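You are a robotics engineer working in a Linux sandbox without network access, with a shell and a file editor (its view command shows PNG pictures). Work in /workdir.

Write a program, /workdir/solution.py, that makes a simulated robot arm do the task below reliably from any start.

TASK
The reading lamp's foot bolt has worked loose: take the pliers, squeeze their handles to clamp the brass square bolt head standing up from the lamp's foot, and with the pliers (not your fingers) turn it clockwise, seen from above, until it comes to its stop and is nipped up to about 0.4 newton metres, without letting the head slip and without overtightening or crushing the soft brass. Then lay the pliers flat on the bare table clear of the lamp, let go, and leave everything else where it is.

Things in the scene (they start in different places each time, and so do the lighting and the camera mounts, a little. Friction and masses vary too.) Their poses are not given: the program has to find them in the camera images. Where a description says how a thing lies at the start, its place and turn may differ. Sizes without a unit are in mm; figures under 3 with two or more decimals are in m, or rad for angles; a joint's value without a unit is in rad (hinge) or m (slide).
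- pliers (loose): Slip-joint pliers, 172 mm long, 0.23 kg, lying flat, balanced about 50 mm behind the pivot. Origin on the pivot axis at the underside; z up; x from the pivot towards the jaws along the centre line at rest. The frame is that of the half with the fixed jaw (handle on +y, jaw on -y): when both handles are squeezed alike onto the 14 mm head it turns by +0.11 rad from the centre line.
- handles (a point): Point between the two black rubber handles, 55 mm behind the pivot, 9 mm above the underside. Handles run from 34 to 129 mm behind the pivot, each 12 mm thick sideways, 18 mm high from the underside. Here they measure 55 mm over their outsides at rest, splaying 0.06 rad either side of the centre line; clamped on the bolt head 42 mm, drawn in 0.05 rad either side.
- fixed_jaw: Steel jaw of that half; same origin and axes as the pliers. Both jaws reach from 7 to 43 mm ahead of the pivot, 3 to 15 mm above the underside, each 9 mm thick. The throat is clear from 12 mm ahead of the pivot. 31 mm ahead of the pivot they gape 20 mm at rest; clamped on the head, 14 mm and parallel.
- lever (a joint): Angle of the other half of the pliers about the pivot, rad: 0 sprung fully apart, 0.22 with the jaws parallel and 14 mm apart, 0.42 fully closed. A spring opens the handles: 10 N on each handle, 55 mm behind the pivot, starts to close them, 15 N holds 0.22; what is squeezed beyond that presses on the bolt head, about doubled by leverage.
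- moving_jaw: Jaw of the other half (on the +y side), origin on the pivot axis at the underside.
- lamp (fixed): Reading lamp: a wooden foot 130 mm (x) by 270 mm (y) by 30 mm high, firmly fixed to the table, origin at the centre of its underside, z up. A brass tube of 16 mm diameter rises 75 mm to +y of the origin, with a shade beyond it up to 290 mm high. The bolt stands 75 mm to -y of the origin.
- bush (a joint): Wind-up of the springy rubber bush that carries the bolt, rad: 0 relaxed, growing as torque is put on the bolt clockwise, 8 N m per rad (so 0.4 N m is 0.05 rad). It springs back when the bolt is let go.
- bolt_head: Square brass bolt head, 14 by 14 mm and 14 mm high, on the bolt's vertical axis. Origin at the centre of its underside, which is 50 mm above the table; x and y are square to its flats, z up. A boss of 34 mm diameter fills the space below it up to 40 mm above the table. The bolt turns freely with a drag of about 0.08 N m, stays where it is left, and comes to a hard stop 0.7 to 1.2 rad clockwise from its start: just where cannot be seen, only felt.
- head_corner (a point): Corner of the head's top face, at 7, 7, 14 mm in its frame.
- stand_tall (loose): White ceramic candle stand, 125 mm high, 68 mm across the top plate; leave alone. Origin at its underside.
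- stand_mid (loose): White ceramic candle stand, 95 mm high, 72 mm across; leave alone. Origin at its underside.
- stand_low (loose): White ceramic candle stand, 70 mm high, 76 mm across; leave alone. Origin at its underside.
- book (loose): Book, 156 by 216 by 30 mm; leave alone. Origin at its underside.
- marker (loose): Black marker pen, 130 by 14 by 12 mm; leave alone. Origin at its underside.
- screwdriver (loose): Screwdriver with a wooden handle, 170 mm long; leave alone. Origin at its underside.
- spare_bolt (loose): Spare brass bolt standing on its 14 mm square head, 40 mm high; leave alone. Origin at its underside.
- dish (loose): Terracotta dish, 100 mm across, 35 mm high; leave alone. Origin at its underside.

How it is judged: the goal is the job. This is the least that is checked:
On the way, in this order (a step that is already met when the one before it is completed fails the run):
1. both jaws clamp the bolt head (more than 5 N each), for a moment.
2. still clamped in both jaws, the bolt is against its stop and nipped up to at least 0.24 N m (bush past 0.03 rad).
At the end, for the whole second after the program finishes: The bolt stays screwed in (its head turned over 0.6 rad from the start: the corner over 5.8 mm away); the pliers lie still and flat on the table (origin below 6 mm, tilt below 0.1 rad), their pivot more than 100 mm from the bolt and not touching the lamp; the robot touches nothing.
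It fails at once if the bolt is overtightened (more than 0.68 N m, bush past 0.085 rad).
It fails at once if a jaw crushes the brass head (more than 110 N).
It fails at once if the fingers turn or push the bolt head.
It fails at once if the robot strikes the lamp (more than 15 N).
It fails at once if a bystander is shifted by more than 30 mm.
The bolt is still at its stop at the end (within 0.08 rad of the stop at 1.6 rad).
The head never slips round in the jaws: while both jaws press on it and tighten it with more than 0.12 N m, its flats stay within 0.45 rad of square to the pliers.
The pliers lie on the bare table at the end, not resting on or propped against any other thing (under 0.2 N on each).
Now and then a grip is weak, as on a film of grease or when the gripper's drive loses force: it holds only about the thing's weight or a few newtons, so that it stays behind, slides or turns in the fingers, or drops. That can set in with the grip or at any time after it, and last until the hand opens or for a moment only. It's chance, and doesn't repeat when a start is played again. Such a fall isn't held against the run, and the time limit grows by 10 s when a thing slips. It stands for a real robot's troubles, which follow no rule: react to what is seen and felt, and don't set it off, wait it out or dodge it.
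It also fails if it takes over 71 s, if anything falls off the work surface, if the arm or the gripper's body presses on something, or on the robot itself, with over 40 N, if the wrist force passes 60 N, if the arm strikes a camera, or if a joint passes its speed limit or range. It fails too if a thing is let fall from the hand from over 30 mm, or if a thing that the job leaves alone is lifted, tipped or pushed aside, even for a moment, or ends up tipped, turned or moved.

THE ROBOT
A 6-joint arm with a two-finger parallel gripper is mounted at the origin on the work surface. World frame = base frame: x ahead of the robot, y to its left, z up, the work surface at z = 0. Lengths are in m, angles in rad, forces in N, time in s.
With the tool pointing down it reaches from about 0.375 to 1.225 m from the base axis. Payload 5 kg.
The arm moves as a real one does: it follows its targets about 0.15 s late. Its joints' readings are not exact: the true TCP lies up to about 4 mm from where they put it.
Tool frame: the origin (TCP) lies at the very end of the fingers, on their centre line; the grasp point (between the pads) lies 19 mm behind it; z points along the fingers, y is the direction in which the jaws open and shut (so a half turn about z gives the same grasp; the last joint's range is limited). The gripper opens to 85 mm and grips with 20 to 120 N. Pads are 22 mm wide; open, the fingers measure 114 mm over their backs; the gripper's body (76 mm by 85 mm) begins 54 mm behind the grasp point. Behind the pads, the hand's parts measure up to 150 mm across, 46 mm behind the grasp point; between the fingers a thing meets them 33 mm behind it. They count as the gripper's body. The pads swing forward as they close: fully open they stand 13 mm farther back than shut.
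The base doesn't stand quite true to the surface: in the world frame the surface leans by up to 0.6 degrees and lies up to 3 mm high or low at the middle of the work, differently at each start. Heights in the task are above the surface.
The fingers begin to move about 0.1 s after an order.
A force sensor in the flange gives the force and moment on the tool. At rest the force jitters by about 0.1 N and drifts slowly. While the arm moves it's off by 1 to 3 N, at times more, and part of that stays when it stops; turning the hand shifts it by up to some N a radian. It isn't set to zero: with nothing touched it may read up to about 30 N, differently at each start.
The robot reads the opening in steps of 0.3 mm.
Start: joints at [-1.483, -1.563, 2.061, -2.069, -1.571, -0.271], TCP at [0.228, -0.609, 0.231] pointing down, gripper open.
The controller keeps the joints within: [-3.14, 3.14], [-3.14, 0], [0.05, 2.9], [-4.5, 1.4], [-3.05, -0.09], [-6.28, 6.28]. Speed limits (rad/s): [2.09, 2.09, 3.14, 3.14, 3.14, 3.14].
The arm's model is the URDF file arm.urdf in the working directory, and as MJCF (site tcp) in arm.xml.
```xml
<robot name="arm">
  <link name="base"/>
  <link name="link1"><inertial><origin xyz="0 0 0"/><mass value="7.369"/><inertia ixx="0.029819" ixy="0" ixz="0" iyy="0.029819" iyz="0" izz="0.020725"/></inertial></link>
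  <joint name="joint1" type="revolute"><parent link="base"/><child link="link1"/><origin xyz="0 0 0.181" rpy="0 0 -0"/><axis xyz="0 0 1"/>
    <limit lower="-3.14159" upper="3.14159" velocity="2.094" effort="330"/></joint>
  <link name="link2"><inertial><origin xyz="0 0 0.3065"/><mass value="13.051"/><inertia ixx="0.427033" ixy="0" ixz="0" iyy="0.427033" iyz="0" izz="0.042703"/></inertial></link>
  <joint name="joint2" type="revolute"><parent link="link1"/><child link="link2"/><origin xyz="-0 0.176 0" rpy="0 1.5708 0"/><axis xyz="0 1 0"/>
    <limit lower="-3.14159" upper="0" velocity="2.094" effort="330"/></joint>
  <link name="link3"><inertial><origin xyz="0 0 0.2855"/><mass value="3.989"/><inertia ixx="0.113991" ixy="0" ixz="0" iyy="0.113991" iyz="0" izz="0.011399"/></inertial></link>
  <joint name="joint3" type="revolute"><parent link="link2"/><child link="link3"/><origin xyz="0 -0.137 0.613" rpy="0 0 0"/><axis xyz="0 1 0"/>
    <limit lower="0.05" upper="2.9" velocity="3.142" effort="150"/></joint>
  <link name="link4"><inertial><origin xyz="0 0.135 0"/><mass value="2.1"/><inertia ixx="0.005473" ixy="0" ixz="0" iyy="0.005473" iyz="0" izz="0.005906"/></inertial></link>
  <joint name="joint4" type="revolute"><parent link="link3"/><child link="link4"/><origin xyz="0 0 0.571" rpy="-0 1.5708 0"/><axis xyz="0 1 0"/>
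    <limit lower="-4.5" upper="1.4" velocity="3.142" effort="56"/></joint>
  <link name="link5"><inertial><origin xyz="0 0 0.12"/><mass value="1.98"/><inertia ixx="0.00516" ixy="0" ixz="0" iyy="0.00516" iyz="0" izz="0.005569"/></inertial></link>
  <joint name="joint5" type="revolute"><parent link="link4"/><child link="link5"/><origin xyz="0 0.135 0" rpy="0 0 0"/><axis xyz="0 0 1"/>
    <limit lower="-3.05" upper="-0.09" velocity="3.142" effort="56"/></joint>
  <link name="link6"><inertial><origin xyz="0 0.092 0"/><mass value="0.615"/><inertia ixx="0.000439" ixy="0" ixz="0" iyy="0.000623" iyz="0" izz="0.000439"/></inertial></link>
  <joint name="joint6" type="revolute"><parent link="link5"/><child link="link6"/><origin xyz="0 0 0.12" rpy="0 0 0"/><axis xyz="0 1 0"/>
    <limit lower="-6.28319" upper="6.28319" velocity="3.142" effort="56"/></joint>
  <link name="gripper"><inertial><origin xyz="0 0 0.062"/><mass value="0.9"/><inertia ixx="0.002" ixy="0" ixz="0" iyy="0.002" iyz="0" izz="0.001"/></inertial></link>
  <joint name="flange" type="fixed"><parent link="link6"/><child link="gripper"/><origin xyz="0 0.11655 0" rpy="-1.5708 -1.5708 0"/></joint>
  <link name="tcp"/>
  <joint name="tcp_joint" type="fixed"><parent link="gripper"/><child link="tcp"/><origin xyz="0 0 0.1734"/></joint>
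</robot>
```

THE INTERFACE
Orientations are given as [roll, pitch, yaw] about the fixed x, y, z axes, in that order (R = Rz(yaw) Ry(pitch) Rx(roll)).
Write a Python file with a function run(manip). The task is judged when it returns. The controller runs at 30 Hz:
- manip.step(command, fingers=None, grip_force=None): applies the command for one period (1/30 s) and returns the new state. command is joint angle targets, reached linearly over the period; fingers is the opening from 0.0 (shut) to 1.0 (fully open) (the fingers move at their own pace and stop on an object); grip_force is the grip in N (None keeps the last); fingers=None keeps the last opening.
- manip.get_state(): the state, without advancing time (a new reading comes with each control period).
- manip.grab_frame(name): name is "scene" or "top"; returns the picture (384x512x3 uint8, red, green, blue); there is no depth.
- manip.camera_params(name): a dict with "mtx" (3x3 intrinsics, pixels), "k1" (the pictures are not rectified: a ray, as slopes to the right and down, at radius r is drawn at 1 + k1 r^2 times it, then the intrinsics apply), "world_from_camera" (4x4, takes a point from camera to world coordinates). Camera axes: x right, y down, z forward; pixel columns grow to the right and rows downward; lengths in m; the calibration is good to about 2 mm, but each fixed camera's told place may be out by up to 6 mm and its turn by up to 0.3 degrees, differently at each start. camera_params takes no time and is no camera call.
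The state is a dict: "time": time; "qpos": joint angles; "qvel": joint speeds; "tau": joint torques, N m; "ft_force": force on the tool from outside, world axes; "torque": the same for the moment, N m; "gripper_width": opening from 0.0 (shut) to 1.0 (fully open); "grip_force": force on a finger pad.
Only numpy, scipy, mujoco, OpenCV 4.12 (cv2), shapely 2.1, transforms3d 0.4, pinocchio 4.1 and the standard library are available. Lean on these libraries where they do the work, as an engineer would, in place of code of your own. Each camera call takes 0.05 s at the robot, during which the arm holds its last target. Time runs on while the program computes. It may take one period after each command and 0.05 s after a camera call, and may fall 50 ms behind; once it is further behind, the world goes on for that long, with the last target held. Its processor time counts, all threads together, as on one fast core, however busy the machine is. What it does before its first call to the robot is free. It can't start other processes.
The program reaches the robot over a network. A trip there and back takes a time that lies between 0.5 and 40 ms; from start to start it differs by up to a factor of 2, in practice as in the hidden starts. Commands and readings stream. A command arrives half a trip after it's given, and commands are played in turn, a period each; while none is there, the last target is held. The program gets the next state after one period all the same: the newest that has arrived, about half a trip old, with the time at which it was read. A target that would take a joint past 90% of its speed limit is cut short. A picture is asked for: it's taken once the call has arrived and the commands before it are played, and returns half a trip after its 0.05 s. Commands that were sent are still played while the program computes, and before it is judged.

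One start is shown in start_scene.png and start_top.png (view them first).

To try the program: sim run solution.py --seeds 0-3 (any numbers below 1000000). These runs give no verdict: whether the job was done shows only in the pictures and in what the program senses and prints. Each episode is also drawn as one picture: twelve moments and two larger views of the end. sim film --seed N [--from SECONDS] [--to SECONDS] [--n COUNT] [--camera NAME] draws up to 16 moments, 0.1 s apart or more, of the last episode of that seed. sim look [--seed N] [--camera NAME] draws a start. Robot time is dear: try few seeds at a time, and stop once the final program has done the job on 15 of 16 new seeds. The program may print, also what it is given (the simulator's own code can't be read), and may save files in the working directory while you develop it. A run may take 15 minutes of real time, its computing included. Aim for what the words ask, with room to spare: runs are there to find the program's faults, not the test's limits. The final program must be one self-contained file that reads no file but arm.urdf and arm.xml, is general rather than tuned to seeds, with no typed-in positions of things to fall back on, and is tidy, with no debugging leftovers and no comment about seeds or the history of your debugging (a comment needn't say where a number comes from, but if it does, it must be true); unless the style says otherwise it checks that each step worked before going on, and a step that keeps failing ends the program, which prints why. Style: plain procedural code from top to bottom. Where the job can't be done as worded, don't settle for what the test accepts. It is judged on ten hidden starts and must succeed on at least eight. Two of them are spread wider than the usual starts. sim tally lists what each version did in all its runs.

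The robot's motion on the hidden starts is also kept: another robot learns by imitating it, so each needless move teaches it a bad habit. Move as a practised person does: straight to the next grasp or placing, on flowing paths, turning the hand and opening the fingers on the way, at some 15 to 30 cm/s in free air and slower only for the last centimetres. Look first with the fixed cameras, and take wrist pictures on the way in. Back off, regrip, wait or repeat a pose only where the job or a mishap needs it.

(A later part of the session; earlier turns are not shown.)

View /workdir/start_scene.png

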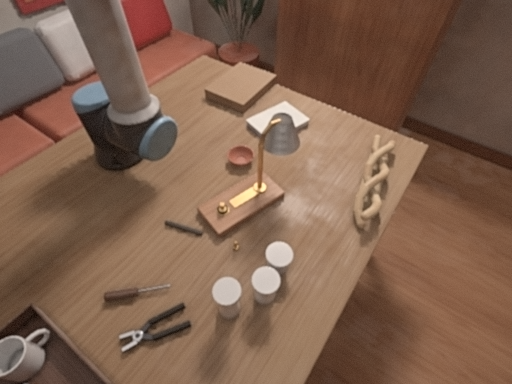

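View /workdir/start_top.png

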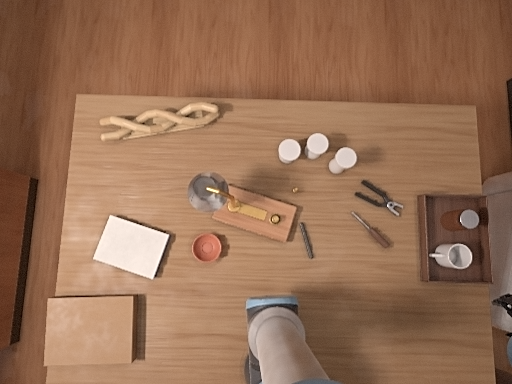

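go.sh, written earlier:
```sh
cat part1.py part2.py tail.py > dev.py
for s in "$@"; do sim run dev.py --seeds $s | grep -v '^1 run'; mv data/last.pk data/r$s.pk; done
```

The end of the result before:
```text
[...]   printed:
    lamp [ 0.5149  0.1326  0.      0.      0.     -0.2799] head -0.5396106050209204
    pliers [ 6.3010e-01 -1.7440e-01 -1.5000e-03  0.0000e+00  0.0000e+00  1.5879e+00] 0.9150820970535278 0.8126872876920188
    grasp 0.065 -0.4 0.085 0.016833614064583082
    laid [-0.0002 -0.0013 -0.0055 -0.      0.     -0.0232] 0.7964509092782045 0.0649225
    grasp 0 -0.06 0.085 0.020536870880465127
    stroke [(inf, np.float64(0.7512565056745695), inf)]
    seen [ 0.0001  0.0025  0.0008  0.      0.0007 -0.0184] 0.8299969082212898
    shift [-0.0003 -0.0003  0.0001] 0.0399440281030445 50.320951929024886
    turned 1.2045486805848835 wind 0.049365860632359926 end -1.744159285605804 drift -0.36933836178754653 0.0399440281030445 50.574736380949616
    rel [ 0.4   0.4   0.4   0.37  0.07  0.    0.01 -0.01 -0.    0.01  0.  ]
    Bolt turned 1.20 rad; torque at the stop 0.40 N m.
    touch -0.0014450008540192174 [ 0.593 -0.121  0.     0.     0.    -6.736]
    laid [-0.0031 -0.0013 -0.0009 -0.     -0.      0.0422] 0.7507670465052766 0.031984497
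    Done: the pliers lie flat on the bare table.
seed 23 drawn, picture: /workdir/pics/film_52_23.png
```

View /workdir/pics/film_52_23.png

```bash
cd /workdir; f(){ grep -v -e 'stroke \[(inf' -e 'lamp \[' -e printed; }
bash go.sh 6 | f; INJ="('drop','take_aim',2)" bash go.sh 22 | f; INJ="('drop','work_bolt',12)" bash go.sh 66 | f; INJ="('weak','tighten',80,54)" bash go.sh 26 | f
```

```bash
cd /workdir; cat part2.py
```

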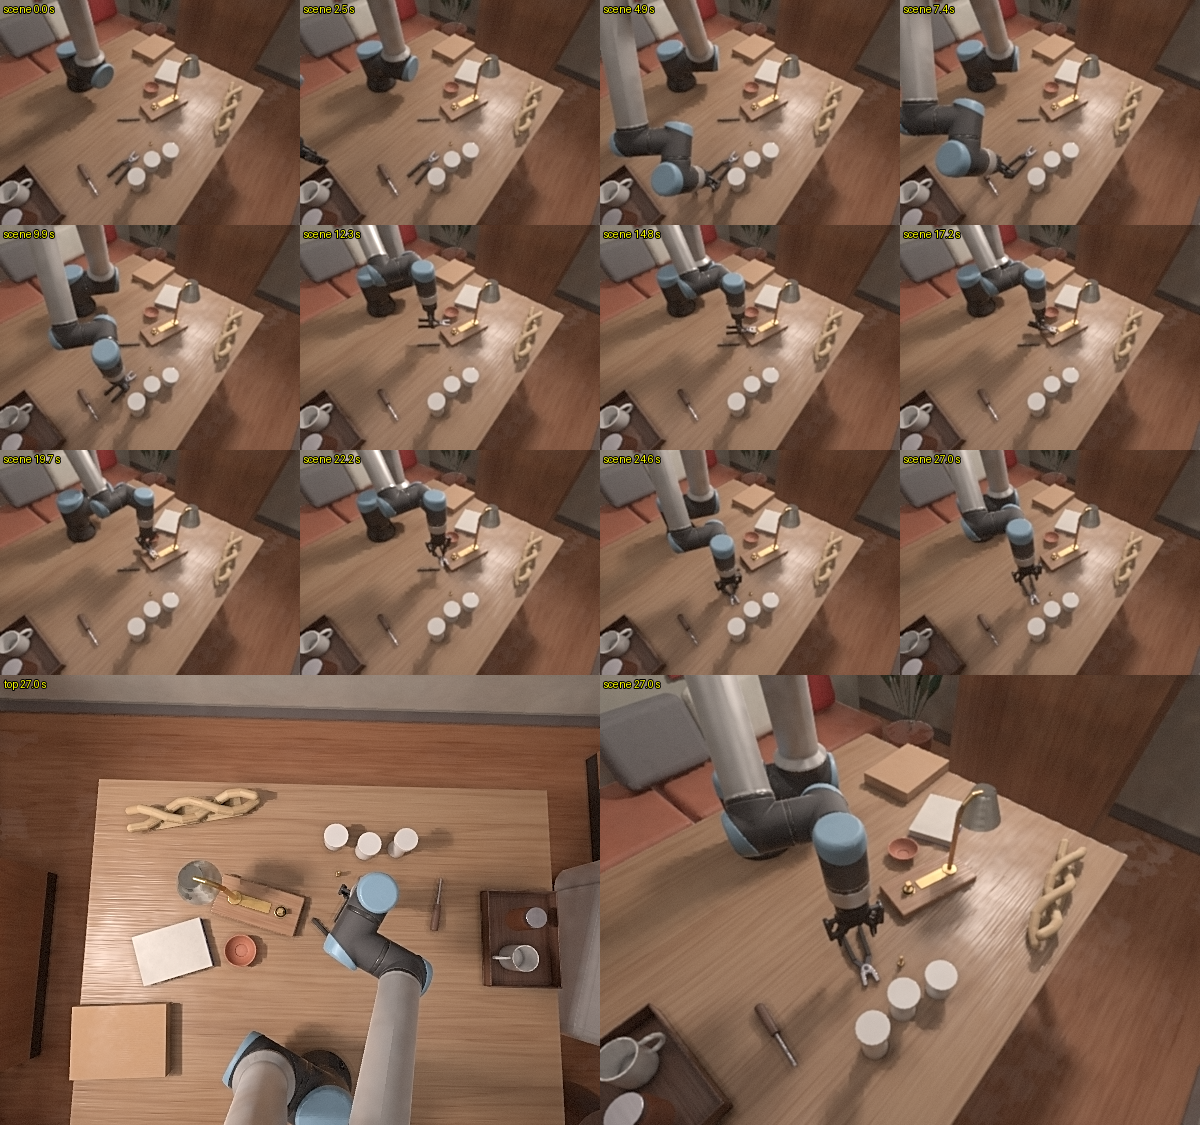

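```text
seed 6: ran (21.76 s, 1.15 s of it while the program computed)
  peaks (forces smoothed over 0.04 s; joint_speed as a share of its limit): {'wrist_N': 8.63, 'joint_speed': 0.39}
    pliers [ 6.4140e-01 -3.2920e-01 -1.4000e-03  0.0000e+00  0.0000e+00 -1.6965e+00] 0.7953023314476013 0.7985907520614532
    grasp 0 0.45 0.076 0.010153105857928722
    seen [ 0.0019  0.0018 -0.0021 -0.     -0.0034  0.0124] 0.835565620989742
    shift [-0.0002 -0.0015 -0.0001] 0.04019683840749414 50.46706287414054
    turned 1.1642829165419366 wind 0.053916261393784026 end -1.4697003546404432 drift -0.1539492205366179 0.04019683840749414 50.822664932347834
    rel [ 0.37  0.4   0.36  0.35  0.05  0.02  0.03  0.02 -0.01  0.01  0.  ]
    Bolt turned 1.16 rad; torque at the stop 0.37 N m.
    touch 0.0008503378903768188 [ 0.566 -0.135  0.     0.     0.    -0.321]
    laid [-0.0007  0.0008  0.0002  0.      0.      0.0344] 0.7857836953955301 0.030984499
    Done: the pliers lie flat on the bare table.
seed 6 drawn, picture: /workdir/pics/film_53_6.png
seed 22: ran (24.12 s, 1.27 s of it while the program computed)
  peaks (forces smoothed over 0.04 s; joint_speed as a share of its limit): {'wrist_N': 11.93, 'joint_speed': 0.56}
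    pliers [ 4.475e-01 -1.286e-01  6.000e-04  0.000e+00  0.000e+00 -2.846e+00] 0.7521029114723206 0.776678040037445
    grasp 0 -0.12 0.085 0.09804185395994242
    INJECT ('drop', 'take_aim', 2) 5.2167
    Mishap: the pliers slipped out of the fingers.
    laid [ 0.0007  0.0013 -0.0097  0.0007  0.0006  0.0083] 0.641988654744672 0.0259845
    grasp 0 -0.12 0.085 0.09947875803916978
    seen [-0.0047  0.0038  0.0003 -0.     -0.0032  0.0212] 0.799853231128921
    shift [-0.0003 -0.001   0.    ] 0.04019683840749414 50.2493867254816
    turned 0.99851437330266 wind 0.05622982755593231 end -1.9736516148933347 drift 0.4232466577841054 0.04019683840749414 51.684341183281504
    rel [ 0.46  0.47  0.48  0.38 -0.01 -0.07 -0.1  -0.08 -0.05 -0.02  0.  ]
    Bolt turned 1.00 rad; torque at the stop 0.51 N m.
    touch 0.00025220989898211204 [ 0.527 -0.129  0.     0.     0.    -6.469]
    laid [-0.0044  0.0014  0.0003 -0.     -0.      0.0569] 0.7271058283708658 0.035
    Done: the pliers lie flat on the bare table.
seed 22 drawn, picture: /workdir/pics/film_54_22.png
seed 66: ran (28.38 s, 2.48 s of it while the program computed)
  peaks (forces smoothed over 0.04 s; joint_speed as a share of its limit): {'wrist_N': 14.16, 'joint_speed': 0.37}
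    pliers [ 0.5008 -0.0798  0.0033  0.      0.      0.5723] 0.7346911430358887 0.7634979029843318
    grasp 0 -0.12 0.085 0.15118556410497014
    seen [-0.0003  0.0024  0.0024  0.      0.0014  0.0042] 0.77127742788389
    shift [-0.0004  0.0002  0.0001] 0.03817435597189696 49.9724093239638
    turned 1.0543282566352437 wind 0.058497219212442886 end -1.654498197409729 drift 0.08892316520463546 0.03792154566744731 49.964833706617355
    INJECT ('drop', 'work_bolt', 12) 14.9833
    rel [ 0.46  0.48  0.43  0.41  0.19  0.08  0.03 -0.01 -0.   -0.    0.  ]
    Bolt turned 1.05 rad; torque at the stop 0.46 N m.
    Mishap: the pliers slipped out of the fingers.
    laid [ 0.0002  0.0016 -0.0439  0.      0.0001  0.0094] 0.28967579248366737 0.0
    pliers [0.5364 0.2207 0.0073 0.     0.     0.4096] 0.6865870356559753 0.48381649101412894
    propped [0.534  0.2181 0.0336 0.043  0.0269 0.4158] 0.6659480812867439
    grasp 0 0 0.085 0.06384976825288231
    touch 0.0010024614079015715 [ 0.644  0.089  0.     0.     0.    -5.867]
    laid [ 0.0006 -0.0041 -0.0018  0.      0.     -0.0009] 0.7749791344063559 0.048999995
    Done: the pliers lie flat on the bare table.
seed 66 drawn, picture: /workdir/pics/film_55_66.png
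seed 26: ran (29.97 s, 1.47 s of it while the program computed)
  peaks (forces smoothed over 0.04 s; joint_speed as a share of its limit): {'wrist_N': 15.05, 'joint_speed': 0.35}
    pliers [ 5.759e-01 -7.990e-02  5.000e-04  0.000e+00  0.000e+00  5.850e-01] 0.714693546295166 0.7124555444037939
    grasp 0 -0.06 0.085 0.0705637632442234
    seen [ 0.002   0.0021  0.0005  0.      0.0017 -0.0168] 0.6585525720381875
    shift [-0.0004 -0.0006  0.    ] 0.039691217798594844 50.13401559263002
    INJECT ('weak', 'tighten', 80, 54) 12.6417
    touch 0.0002080754053438551 [ 0.566 -0.107  0.     0.     0.    -6.008]
    Mishap: the clamp gave way.
    laid [-0.0022  0.0029  0.0001  0.      0.      0.0026] 0.6758086078299397 0.048937995
    grasp 0 -0.12 0.085 0.07739297464532273
    seen [-0.0012  0.0025 -0.0003  0.     -0.003  -0.0182] 0.7244544129528485
    shift [-0.0004 -0.0002  0.0001] 0.0394384074941452 50.107713941833936
    turned 0.030214819165029105 wind 0.030214819165029105 end -1.7629595889398333 drift 0.0 0.0394384074941452 50.20372479746584
    rel [0.42 0.4  0.41 0.26 0.05 0.02 0.   0.02 0.01 0.02 0.  ]
    Bolt turned 0.76 rad; torque at the stop 0.39 N m.
    touch 0.0005614490987891608 [ 0.567 -0.108  0.     0.     0.    -6.038]
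    laid [-0.0008  0.0033 -0.0003  0.      0.      0.0095] 0.6630650586277413 0.046968997
    Done: the pliers lie flat on the bare table.
seed 26 drawn, picture: /workdir/pics/film_56_26.png
```

```text

def room_around(scene, pliers):
    return room_at(scene, place(pliers, PLIERS_SPOTS)).min()


def take_pictures(robot, views, count):
    for view in views:
        view.image = np.mean([robot.manip.grab_frame(view.name) for _ in range(count)], 0, np.float32)


def find_pliers(scene, solids, fallen=False):
    """The pose of the pliers where they lie, or None. Fallen pliers may be propped on something."""
    top = scene.views[0]
    contrast = (top.image - top.empty)[..., 1:].mean(-1)
    if fallen:
        contrast *= np.where(hidden_by(top, solids), np.float32(0.1), np.float32(1))
    rough, _ = search(top.camera, contrast, PLIERS_SHADES, 0.014)
    pose, share = fit_pliers(scene.views, rough, [0.02, 0.02, 0.003, 0, 0, 0.2], solids)
    print("pliers", pose.round(4), _, share)  #DBG
    if fallen and room_around(scene, rough) < 0.01:
        ray = top.camera["world_from_camera"][:3, 3] - rough[:3]
        guesses = [rough + np.r_[ray * height / ray[2], 0, pitch, 0] for height, pitch in
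                   ((0, 0), (0.03, 0), (0.025, -0.2), (0.04, -0.32), (0.012, 0.28))]
        fits = [fit_pliers(scene.views, guess, [0.02, 0.02, 0.01, 0.15, 0.1, 0.2], solids)
                for guess in guesses]
        pose, share = max(fits, key=lambda result: result[1])
        print("propped", pose.round(4), share)  #DBG
    if share < 0.4:
        return None
    return level_pose(pose, 0, pose[5]) if pose[2] < 0.007 and abs(pose[3:5]).max() < 0.08 else pose


def survey(robot):
    """Looks the table over. Returns the scene and the pliers' pose, or None."""
    views = [SimpleNamespace(name=name, blur=blur, camera={
        key: np.array(value) for key, value in robot.manip.camera_params(name).items()})
        for name, blur in CAMERAS.items()]
    take_pictures(robot, views, 3)
    found = find_lamp(views)
    if found is None:
        return None
    lamp, head_turn = found
    stands = find_stands(views)
    obstacles = [(shapely.Point(x, y).buffer(0.037 if height > 0.1 else 0.040), height)
                 for x, y, height in stands]
    obstacles += [(footprint(lamp, outline), height) for outline, height in (
        (LAMP_FOOT, 0.030), (disc(17), 0.040), (disc(10), 0.064),
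        (disc(8, (0, 150)), 0.29), (disc(58, (0, 220)), 0.29))]
    scene = SimpleNamespace(views=views, lamp=lamp, obstacles=obstacles, solids=stand_solids(stands),
                            heading=lamp[5] + np.pi / 2 + head_turn,
                            bolt=lamp[:2].copy(), turned=0.0, tight=False)
    print("lamp", lamp.round(4), "head", head_turn)  #DBG
    for view in views:
        view.empty = np.zeros_like(view.image)
    pliers = find_pliers(scene, scene.solids)
    if pliers is None:
        return None
    outline = place(pliers, prism(bar((-140, 0), (55, 0), 86), 0, 18))
    for view in views:
        gap = np.uint8(hidden_by(view, [outline]) & ~hidden_by(view, scene.solids))
        view.empty = np.where(gap[..., None], cv2.medianBlur(np.uint8(view.image), 61), view.image)
    scene.room = map_room(views[0], lamp)
    return scene, pliers


# ---------------------------------------------------------------- the arm

def tool_frame(joints):
    DATA.qpos[:] = joints
    mujoco.mj_kinematics(MODEL, DATA)
    return DATA.site("tcp").xpos.copy(), DATA.site("tcp").xmat.reshape(3, 3).copy()


def solve_joints(position, orientation, joints):
    jacobian = np.zeros((6, 6))
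    for _ in range(30):
        at, axes = tool_frame(joints)
        mujoco.mj_comPos(MODEL, DATA)
        mujoco.mj_jacSite(MODEL, DATA, jacobian[:3], jacobian[3:], MODEL.site("tcp").id)
        error = np.r_[position - at, Rotation.from_matrix(orientation @ axes.T).as_rotvec()]
        if abs(error).max() < 1e-6:
            break
        change = np.linalg.solve(jacobian, error)
        joints = joints + change * min(1, 0.4 / abs(change).max())
    return joints


def hand_pose(robot):
    """The hand's pose by the joint readings."""
    position, axes = tool_frame(robot.state["qpos"])
    angles = Rotation.from_matrix(axes @ robot.mount).as_euler("xyz")
    angles[2] = robot.target[5] + wrap(angles[2] - robot.target[5])
    return np.r_[position, angles]


def width(robot):
    return robot.state["gripper_width"] * STROKE


def wrench(robot):
    """The sensor's force and moment, less the moment that a leaning hand's weight adds."""
    along = tool_frame(robot.state["qpos"])[1][:, 2]
    return np.r_[robot.state["ft_force"], robot.state["torque"] - np.cross(along, [0, 0, -HAND_MOMENT])]


def hand_solids(pose, opening):
    half = opening / MM / 2
    knuckle = max(68, half + 32.5)
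    parts = [prism(bar((0, s * half), (0, s * (half + 14.5)), 22), 4, 55) for s in (1, -1)]
    parts += [prism(bar((0, -knuckle), (0, knuckle), 30), 55, 120), prism(disc(45), 73, 350)]
    return [place(pose, part) for part in parts]


def link_solids(joints):
    """Convex solids around the arm's links."""
    tool_frame(joints)
    solids = []
    for link, radius, ends in (("link2", 70, [[0, 0, 0], [0, 0, 0.613]]),
                               ("link3", 55, [[0, 0, 0], [0, 0, 0.571]]),
                               ("link4", 52, [[0, -0.03, 0], [0, 0.135, 0]]),
                               ("link5", 50, [[0, 0, -0.03], [0, 0, 0.12]])):
        body = DATA.body(link)
        ends = np.array(ends) @ body.xmat.reshape(3, 3).T + body.xpos
        solids.append(np.vstack([end + radius * BALL for end in ends]))
    return solids


def planned_solids(robot, hand):
    """The solids of the hand and the arm, were they holding the pliers at this pose of the hand."""
    joints = solve_joints(hand[:3], rotation(hand) @ robot.mount, robot.joints)
    return hand_solids(hand, HOLD) + link_solids(joints)


def in_the_way(robot, scene):
    """The solids that may now hide the pliers from a camera."""
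    return scene.solids + hand_solids(hand_pose(robot), width(robot)) + link_solids(robot.state["qpos"])


def clearance(scene, solids):
    """Least level distance from the solids to the things that reach up to them; overlap is negative."""
    least = np.inf
    for solid in solids:
        points = np.linspace(*np.split(solid, 2), 12).reshape(-1, 3)
        for outline, height in scene.obstacles:
            low = points[points[:, 2] < height + 0.006, :2]
            if len(low) > 1:
                hull = shapely.linestrings(low).convex_hull
                least = min(least, hull.distance(outline) or -hull.intersection(outline).area ** 0.5)
    return least


def step(robot, target=None):
    if target is not None:
        robot.target = target
        robot.joints = solve_joints(target[:3], rotation(target) @ robot.mount, robot.joints)
    robot.state = robot.manip.step(robot.joints, robot.opening / STROKE, robot.grip)
    robot.recent = robot.recent[-7:] + [robot.state]


def hold(robot, seconds):
    """Keeps still. Returns the mean wrench."""
    readings = []
    for _ in range(round(seconds / DT)):
        step(robot)
        readings.append(wrench(robot))
    return np.mean(readings, axis=0)


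def move(robot, goals, speed=0.27, stop=None):
    """Flows through the goals with rounded corners. Returns False if stop(robot) cut it short."""
    changes, last, overlap = np.zeros((0, 6)), robot.target, 0
    for goal in goals:
        cruise = max(np.linalg.norm((goal - last)[:3]) / speed, abs(goal - last)[3:].max() / 1.6)
        ramp = int(np.clip(np.sqrt(cruise / 2), 0.1, 0.5) / DT)
        pace = np.convolve(np.ones(max(round(cruise / DT), ramp)), np.hanning(ramp + 2)[1:-1])
        begin = len(changes) - min(overlap, int(0.85 * ramp))
        changes = np.pad(changes, ((0, begin + len(pace) - len(changes)), (0, 0)))
        changes[begin:] += np.outer(pace / pace.sum(), goal - last)
        last, overlap = goal, ramp
    for target in robot.target + np.cumsum(changes, axis=0):
        step(robot, target)
        if stop and stop(robot):
            return False
    return True


def route(scene, start, goal):
    """Goals that lift the hand, take it over whatever stands near its way, and lower it."""
    way = shapely.LineString([start[:2], goal[:2]])
    tops = [top for outline, top in scene.obstacles if top < 0.2 and outline.distance(way) < 0.12]
    height = max(max(tops, default=0) + 0.03, 0.07, goal[2] + 0.02)
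    above = [raised(pose, height - pose[2]) for pose in (start, goal) if pose[2] < height - 0.002]
    return above + [goal]


# ---------------------------------------------------------------- touch

def bumped(robot):
    return np.linalg.norm(robot.state["ft_force"] - robot.recent[0]["ft_force"]) > 12


def dropped(robot):
    return all(state["grip_force"] < 0.1 for state in robot.recent[-4:])


def held_well(robot):
    """Whether the fingers press hard enough to start the pliers' spring closing."""
    spring = 0.55 / (0.011 - robot.grasp[0])
    return robot.state["grip_force"] > 0.6 * spring and width(robot) < robot.holding_width + 0.0015


def bolt_load(robot, unloaded):
    """The force on the jaws, and the torque with which they turn the bolt clockwise.

    The level force is worked out from the moments, which drift far less than the forces.
    """
    arm, load = lever_arm(robot), wrench(robot) - unloaded
    force = np.r_[(arm[:2] * load[2] + [load[4], -load[3]]) / arm[2], load[2]]
    return force, load[5] - np.cross(arm, force)[2]


def bite_point(robot, hand):
    return place(hand, place(inverse(robot.grasp), [BITE, 0, 0.009]))


def lever_arm(robot):
    hand = hand_pose(robot)
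    return bite_point(robot, hand) - place(hand, [0, 0, MOMENT_HEIGHT])


def turn_and_yield(robot, angle, force):
    """Turns the hand clockwise about the bite for one period, giving way to the force on it."""
    target = robot.target - [0, 0, 0, 0, 0, angle]
    axes = rotation(level_pose((0, 0), 0, target[5]))
    give = axes @ (force @ axes * [0.0002, 0.0004, 0.0001]).clip(-0.005, 0.005)
    target[:3] += bite_point(robot, robot.target) - bite_point(robot, target) + give * DT
    step(robot, target)


# ---------------------------------------------------------------- choices

def jaws_hidden(robot, scene, grasp):
    """The share of the jaws that the arm will hide from the top camera when taking aim."""
    pliers = shifted(level_pose(scene.bolt, WORK_HEIGHT, scene.heading), -STAND_OFF)
    solids = planned_solids(robot, compose(pliers, grasp))
    jaws = place(pliers, [[x, y, 0.015] for x in (0, 0.022, 0.044) for y in (-0.02, 0.02)])
    camera = scene.views[0].camera
    return np.any([shapely.contains_xy(shapely.multipoints(project(camera, solid)).convex_hull,
                                       project(camera, jaws)) for solid in solids], axis=0).mean()


def grasp_pose(back, lean):
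    """The hand's pose in the pliers' frame, gripping some way behind the balance point."""
    return np.array([-GRASP_BACK - back - 0.008 * lean, 0, GRASP_HEIGHT + 0.009 * abs(lean), 0, lean, 0])


def choose_grasp(robot, scene, pliers):
    """How far behind the balance point to grip, the hand's lean, and its opening.

    Wide open and at the balance point, leaning back enough to keep the jaws in sight,
    unless something is in the way of that.
    """
    options = []
    for lean in (0, -0.06, -0.12, -0.18, -0.24, -0.34, -0.45, 0.15, 0.3, 0.45):
        cost = 0.006 * abs(lean) + (0 if scene.tight else 0.006 * jaws_hidden(robot, scene, grasp_pose(0, lean)))
        options += [(cost + 0.2 * back, back, lean) for back in ((0, 0.01, 0.02, 0.035) if pliers[2] else (0,))]
    options += [(0.017 + 0.006 * abs(lean), END_GRIP, lean) for lean in (0, -0.2, -0.4, -0.6)]
    options = [(cost + 0.2 * (STROKE - opening), back, lean, opening)
               for cost, back, lean in options for opening in (STROKE, NARROW + SPLAY * back)]
    best, least = None, np.inf
    for cost, back, lean, opening in sorted(options):
        if cost >= least:
            break
        solids = hand_solids(compose(pliers, grasp_pose(back, lean)), opening)
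        cost += max(0, 0.014 - clearance(scene, solids))
        if not pliers[2]:
            cost += 0.4 * max(0, 0.01 - room_at(scene, np.vstack([solids[0][:4], solids[1][:4]])).min())
        if cost < least:
            best, least = (back, lean, opening), cost
    return best


def choose_stroke(scene, grasp):
    """Picks the pair of flats that leaves the most room to turn, and notes how far that is."""
    handles = prism(bar((-130, 0), (-30, 0), 64), 0, 18)
    strokes = []
    for quarter in (0, 1, -1):
        heading, room = scene.heading + quarter * np.pi / 2, np.inf
        for angle in np.arange(0, max(1.35 - scene.turned, 0.25), 0.1):
            poses = [shifted(level_pose(scene.bolt, WORK_HEIGHT, heading - angle), -gap)
                     for gap in (BITE, STAND_OFF)]
            solids = [solid for pose in poses for solid in hand_solids(compose(pose, grasp), HOLD)]
            wrist = place(compose(poses[1], grasp), [0, 0, MOMENT_HEIGHT])
            if np.hypot(*wrist[:2]) < WRIST_REACH or clearance(scene, solids + [place(poses[1], handles)]) < 0.01:
                room = angle - 0.1
                break
        strokes.append((room - 0.2 * abs(quarter), heading, room))
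        if room + scene.turned > 1.05 and room > 0.15:
            break
    _, scene.heading, scene.stroke = max(strokes)
    print("stroke", strokes)  #DBG


def choose_side(robot, scene, yaw):
    """Picks the side of the hand that is to face the jaws. Returns the yaw, unwound to suit."""
    turn = wrap(yaw - robot.target[5], np.pi)
    wrist_at_bolt = robot.joints[5] - robot.joints[0] - turn - wrap(scene.heading - yaw)
    if not -5.3 < wrist_at_bolt < 3.6:
        turn += np.pi * np.sign(wrist_at_bolt)
    if abs(wrap(yaw - robot.target[5] - turn)) > 1:
        robot.mount = robot.mount @ np.diag([-1, -1, 1])
        robot.target = compose(robot.target, level_pose((0, 0), 0, np.pi))
    return robot.target[5] + turn


def choose_spot(robot, scene, hand):
    """The nearest pose on bare table with room for the pliers, the hand and the arm."""
    spots = table_grid(0)[::2, ::2, :2].reshape(-1, 2)
    reach = np.linalg.norm(spots, axis=1)
    fine = (reach > 0.42) & (reach < 0.72) & (room_at(scene, spots) > 0.04)
    for outline, height in scene.obstacles:
        if height > 0.05:
            fine &= ~shapely.contains_xy(outline.buffer(0.095), *spots.T)
    spots = spots[fine]
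    body = np.vstack([PLIERS_SPOTS[:, :2] + [GRASP_BACK, 0], bar((0, -50), (0, 50), 22) * MM])
    options = []
    for turn in np.linspace(-0.9, 1.5, 9):
        yaw = hand[5] + turn
        pivots = spots + turned([GRASP_BACK, 0], yaw)
        wrists = pivots + turned(place(robot.grasp, [0, 0, MOMENT_HEIGHT])[:2], yaw)
        room = np.min([room_at(scene, spots[:, None] + turned(body, yaw)).min(1),
                       np.linalg.norm(pivots - scene.bolt, axis=1) - 0.11,
                       np.linalg.norm(wrists, axis=1) - WRIST_REACH - 0.03], axis=0)
        costs = np.linalg.norm(spots - hand[:2], axis=1) + 0.08 * abs(turn) + 20 * np.maximum(0, 0.03 - room)
        options += [(costs[i], level_pose(pivots[i], 0, yaw)) for i in np.argsort(costs)[:15:5]]
    options.sort(key=lambda option: option[0])
    for _, spot in options:
        if clearance(scene, planned_solids(robot, compose(spot, robot.grasp))) > 0.025:
            return spot
    return options[0][1]


def at_bolt(robot, scene, gap):
    """The hand's pose with the pliers square to the head and their pivot a gap short of it."""
    heading = robot.target[5] + wrap(scene.heading - robot.target[5])
    pliers = shifted(level_pose(scene.bolt, WORK_HEIGHT, heading), -gap)
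    return compose(pliers, robot.grasp) + np.r_[robot.aim, 0, 0, 0]


# ---------------------------------------------------------------- the steps
# Each returns None when it worked, or else what went wrong.

MISSED = "the jaws missed the bolt head"
DROPPED = "the pliers slipped out of the fingers"
ASKEW = "the jaws closed on the corners of the head"
SLACK = "the torque fell short"
CRAMPED = "no room to turn further on these flats"


def pick_up(robot, scene, pliers):
    back, lean, robot.opening = choose_grasp(robot, scene, pliers)
    robot.grasp, robot.holding_width, robot.balanced = grasp_pose(back, lean), HOLD + SPLAY * back, back < 0.025
    print("grasp", back, lean, robot.opening, clearance(scene, hand_solids(compose(pliers, robot.grasp), robot.opening)))  #DBG
    if clearance(scene, hand_solids(compose(pliers, robot.grasp), robot.opening)) < 0:
        return "there is no room for the hand around the pliers"
    if robot.balanced and not scene.tight:
        choose_stroke(scene, robot.grasp)
    goal = compose(np.r_[pliers[:5], choose_side(robot, scene, pliers[5])], robot.grasp)
    goal = raised(goal, max(0, 0.005 - np.vstack(hand_solids(goal, HOLD))[:, 2].min()))
    if not move(robot, route(scene, robot.target, goal), stop=bumped):
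        move(robot, [raised(hand_pose(robot), 0.02)])
        return "the hand met something on its way to the pliers"
    for count in range(50):
        if count <= 5:
            unloaded = wrench(robot)
        robot.opening = max(robot.holding_width, robot.opening - (0.07 if robot.opening > 0.064 else 0.025) * DT)
        pressed = wrench(robot)[2] - unloaded[2] > 8      # the pads swing down as they close
        step(robot, raised(robot.target, 0.0004) if pressed else None)
        if width(robot) < robot.holding_width + 0.0007:
            break
    robot.picked_at, robot.table_height = pliers, robot.target[2] - compose(pliers, robot.grasp)[2]
    robot.aim = np.array([0, 0, robot.table_height])
    return None if held_well(robot) else "the fingers did not get a firm hold of the pliers"


def take_aim(robot, scene):
    """Carries the pliers to just short of the head, and measures how they sit in the hand."""
    if scene.stroke <= 0:
        return "no room for the pliers at the bolt"
    goal = at_bolt(robot, scene, STAND_OFF)
    near = np.linalg.norm(goal - robot.target) < 0.02
    if not move(robot, [goal] if near else route(scene, robot.target, goal), stop=dropped):
        return DROPPED
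    hold(robot, LAG)
    take_pictures(robot, scene.views, 1)
    expected = compose(hand_pose(robot), inverse(robot.grasp)) - np.r_[robot.aim, 0, 0, 0]
    seen, share = fit_pliers(scene.views, expected, [0.01, 0.01, 0.003, 0, 0.012, 0.03],
                             in_the_way(robot, scene), lever=0.03)
    print("seen", compose(inverse(expected), seen).round(4), share)  #DBG
    globals().setdefault("DBG", []).append((expected, seen, hand_pose(robot), robot.mount, robot.state))  #DBG
    mouth = [0.038, 0, 0.009]
    error = place(seen, mouth) - place(expected, mouth)
    if share < 0.45 or abs(seen[4]) > 0.08 or abs(error[2]) > 0.012 or not held_well(robot):
        return "the pliers shifted in the fingers"
    along = rotation(expected)[:, 0]
    slid = error @ along / 2        # lengthwise, the grasp and the cameras are equally to blame
    robot.grasp[0] -= slid
    robot.aim -= error - slid * along
    return None


def slide_on(robot, scene, unloaded):
    def blocked(robot):
        return dropped(robot) or np.linalg.norm(bolt_load(robot, unloaded)[0]) > 7

    if move(robot, [at_bolt(robot, scene, 0.057), at_bolt(robot, scene, BITE)], 0.04, blocked):
        return None
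    if dropped(robot):
        return DROPPED
    side = np.sign(bolt_load(robot, unloaded)[1])       # tells which jaw met the head
    scene.bolt += turned([0, 0.0025 * side], scene.heading)
    return MISSED


def squeeze(robot, unloaded):
    g0 = robot.target  #DBG
    for moment in np.arange(0, 1.2, DT):
        robot.opening = np.interp(moment, [0, 0.8], [HOLD, 0.032])
        robot.grip = np.interp(moment, [0.6, 1.0], [LIGHT_GRIP, CLAMP_GRIP])
        turn_and_yield(robot, 0, bolt_load(robot, unloaded)[0])
        if dropped(robot):
            return DROPPED
    print("shift", compose(inverse(g0), robot.target).round(4)[:3], width(robot), robot.state["grip_force"])  #DBG
    if width(robot) < 0.035:
        return MISSED
    if robot.state["grip_force"] < 0.7 * CLAMP_GRIP:
        return "the squeeze stayed weak"
    return ASKEW if width(robot) > 0.048 else None


def sensor_drift(angles, torques, angle):
    """The drift in the torque reading at an angle, from readings taken under the drag alone."""
    terms = np.vander(angles, 3)
    spreads = np.array([0.15, 0.5, 0.06])
    curve = np.linalg.solve(terms.T @ terms + np.diag(0.03 / spreads) ** 2, terms.T @ (torques - DRAG))
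    return np.polyval(curve, angle)


def tighten(robot, scene, unloaded):
    """Turns until the torque is reached, never ordering more turn than the stop could take up."""
    start, heading, before = hand_pose(robot)[5], scene.heading, scene.turned
    angles, torques = np.zeros(0), np.zeros(0)
    seated, speed, free_until = width(robot), 0.0, 0.0
    while scene.turned < 1.75 and len(angles) * DT < 12:
        force, torque = bolt_load(robot, unloaded)
        angle = start - hand_pose(robot)[5]
        scene.heading, scene.turned = heading - angle, before + angle
        seated = min(seated, width(robot))
        if robot.state["grip_force"] < 0.6 * CLAMP_GRIP or not 0.035 < width(robot) < seated + 0.003:
            return "the clamp gave way"
        angles, torques = np.append(angles, angle), np.append(torques, torque)
        free = (angles > max(0.04, free_until - 0.7)) & (angles < free_until - 0.06)
        drift = sensor_drift(angles[free], torques[free], angle)
        torque = torques[-3:].mean() - drift
        if torque < DRAG + 0.09:
            free_until = angle
        elif angle < 0.3:       # the stop would have been tight by now had it come much earlier
            free_until = max(free_until, angle - 0.07)
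        if torques[-6:].mean() - drift > TIGHT - 0.02:
            print("turned", angle, "wind", angle - free_until, "end", wrap(scene.heading - scene.lamp[5] - np.pi / 2), "drift", drift, width(robot), robot.state["grip_force"])  #DBG
            return None if scene.turned > 0.4 else "the bolt jammed short of its stop"
        if free_until > scene.stroke:
            return CRAMPED
        allowed = (TIGHT - torque) / STOP_STIFFNESS - (start - angle - robot.target[5])
        speed = np.clip(10 * allowed, -0.05, min(speed + 1.5 * DT, 0.3))
        turn_and_yield(robot, speed * DT, force)
    return "the bolt did not come to its stop"


def work_bolt(robot, scene):
    """Slides the jaws onto the head, clamps and tightens it, and eases the jaws open again.

    The fall in the reading as they open confirms the torque, free of any drift.
    """
    unloaded = hold(robot, 0.1)
    fault = slide_on(robot, scene, unloaded)
    if fault:
        return fault
    fault = squeeze(robot, unloaded) or tighten(robot, scene, unloaded)
    robot.grip, readings = LIGHT_GRIP, []
    for opening in np.linspace(min(width(robot) + 0.003, HOLD), robot.holding_width, 11):
        robot.opening = opening
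        readings.append(hold(robot, DT))
    if fault:
        return fault
    load = np.mean(readings[:3], axis=0) - np.mean(readings[-4:], axis=0)
    torque = load[5] - np.cross(lever_arm(robot), load[:3])[2]
    print("rel", np.round([r[5] - np.cross(lever_arm(robot), r[:3])[2] for r in readings - readings[-1]], 2))  #DBG
    print(f"Bolt turned {scene.turned:.2f} rad; torque at the stop {torque:.2f} N m.")
    scene.tight = torque > 0.7 * TIGHT
    return None if scene.tight else SLACK


def lay_down(robot, scene, first):
    """Takes the pliers by way of the first goals to bare table, and lowers them until they touch."""
    start = first[-1] if first else robot.target
    spot = choose_spot(robot, scene, start)
    goal = raised(compose(spot, robot.grasp), robot.table_height)
    # The table's height is known only where the pliers lay flat on it, and it may lean.
    doubt = 0.009 if robot.picked_at[2] else 0.002 + 0.01 * np.linalg.norm((spot - robot.picked_at)[:2])
    goals = first + route(scene, start, raised(goal, doubt))
    if not move(robot, goals, stop=lambda robot: dropped(robot) or (robot.target[2] < 0.04 and bumped(robot))):
        step(robot, hand_pose(robot))
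        return
    lifts = []
    while robot.target[2] > goal[2] - doubt and not bumped(robot):
        step(robot, raised(robot.target, -0.0045 * DT))
        lifts.append(wrench(robot)[2])
        if len(lifts) > 5 and lifts[-1] > np.median(lifts[4:]) + 1.8:
            break
    step(robot, raised(robot.target, hand_pose(robot)[2] - robot.target[2]))
    print("touch", robot.target[2] - goal[2], spot.round(3))  #DBG


def pull_clear(robot, scene, pliers):
    """Slides the pliers over the table by their handle ends, to where the hand has room."""
    def cost(shift):
        pose = pliers + shift
        hands = [hand_solids(compose(pose, grasp), STROKE) for grasp in (robot.grasp, grasp_pose(0, 0))]
        room = min(clearance(scene, hands[0] + hands[1]), room_around(scene, pose),
                   room_around(scene, pliers + shift / 2) + 0.01, room_at(scene, np.vstack(hands[0][:2])).min() + 0.01)
        return np.linalg.norm(shift) + 10 * max(0, 0.02 - room)

    shift = min((level_pose(way, 0.003, 0) for far in (0.035, 0.06) for way in disc(far)), key=cost)
    move(robot, [raised(robot.target, 0.003), robot.target + shift], 0.1)


def let_go(robot):
    robot.opening = max(robot.opening, robot.holding_width + 0.016)
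    for _ in range(30):
        step(robot)
        if width(robot) > robot.opening - 0.004:
            break


def look_again(robot, scene):
    """Draws the arm back out of the cameras' way, and finds the pliers."""
    for distance in (0.22, 0.5):
        way = robot.home[:2] - robot.target[:2]
        lifted = level_pose(robot.target, max(robot.target[2], 0.16), robot.target[5])
        move(robot, [lifted, lifted + np.r_[way * distance / max(np.linalg.norm(way), distance), 0.04, 0, 0, 0]])
        hold(robot, LAG)
        take_pictures(robot, scene.views, 2)
        pliers = find_pliers(scene, in_the_way(robot, scene), fallen=True)
        if pliers is not None:
            return pliers
    return None


def look_below(robot, scene):
    """Lifts the open hand. Returns the pliers' pose if they are seen lying flat under it."""
    held = compose(hand_pose(robot), inverse(robot.grasp))
    move(robot, [raised(robot.target, max(0, 0.08 - robot.target[2]))])
    hold(robot, LAG)
    take_pictures(robot, scene.views, 1)
    seen, share = fit_pliers(scene.views, level_pose(held, 0, held[5]), [0.01, 0.01, 0.002, 0, 0, 0.1],
                             in_the_way(robot, scene))
    print("laid", compose(inverse(held), seen).round(4), share, room_around(scene, seen))  #DBG
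    if share < 0.45 or np.linalg.norm((seen - held)[:2]) > 0.02 or not room_around(scene, seen):
        return None
    return level_pose(seen, 0, seen[5])


def use_pliers(robot, scene):
    """Tightens the bolt, taking a new bite where one fails.

    Returns what went wrong, and the goals that will draw the jaws off the head.
    """
    for _ in range(4):
        fault = take_aim(robot, scene)
        if fault:
            break
        fault = work_bolt(robot, scene)
        withdraw = [at_bolt(robot, scene, STAND_OFF)]
        if fault not in (MISSED, ASKEW, SLACK, CRAMPED) or dropped(robot):
            return fault, withdraw
        print(f"Taking a new bite: {fault}.")
        move(robot, withdraw, 0.1)
        if fault == ASKEW:
            scene.heading += np.pi / 4
        choose_stroke(scene, robot.grasp)
    return fault, []


def run(manip):
    state = manip.get_state()
    robot = SimpleNamespace(manip=manip, state=state, recent=[state], joints=np.array(state["qpos"]),
                            target=np.zeros(6), mount=np.diag([1.0, -1.0, -1.0]),
                            opening=STROKE, grip=LIGHT_GRIP)
    robot.target = robot.home = hand_pose(robot)
    found = survey(robot)
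    if found is None:
        print("Stopped: could not find the lamp and the pliers in the pictures.")
        return
    scene, pliers = found

    for _ in range(5):
        fault, withdraw = pick_up(robot, scene, pliers), []
        if not fault and not robot.balanced and not pliers[2]:
            pull_clear(robot, scene, pliers)
        elif not fault:
            if robot.balanced and not scene.tight:
                fault, withdraw = use_pliers(robot, scene)
            if not dropped(robot):
                lay_down(robot, scene, withdraw)
            if dropped(robot):
                fault = DROPPED
        if fault:
            print(f"Mishap: {fault}.")
        let_go(robot)

        pliers = look_below(robot, scene) if hand_pose(robot)[2] < 0.1 else None
        if pliers is None:
            pliers = look_again(robot, scene)
        if pliers is None:
            print("Stopped: lost sight of the pliers.")
            return
        if scene.tight:
            clear = room_around(scene, pliers) > 0.005 and np.linalg.norm(pliers[:2] - scene.bolt) > 0.115
            if clear and not pliers[2]:
                print("Done: the pliers lie flat on the bare table.")
                return
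            fault = "the pliers do not lie flat and clear of the other things"
    print(f"Stopped after repeated tries: {fault or 'could not get at the pliers'}.")
```

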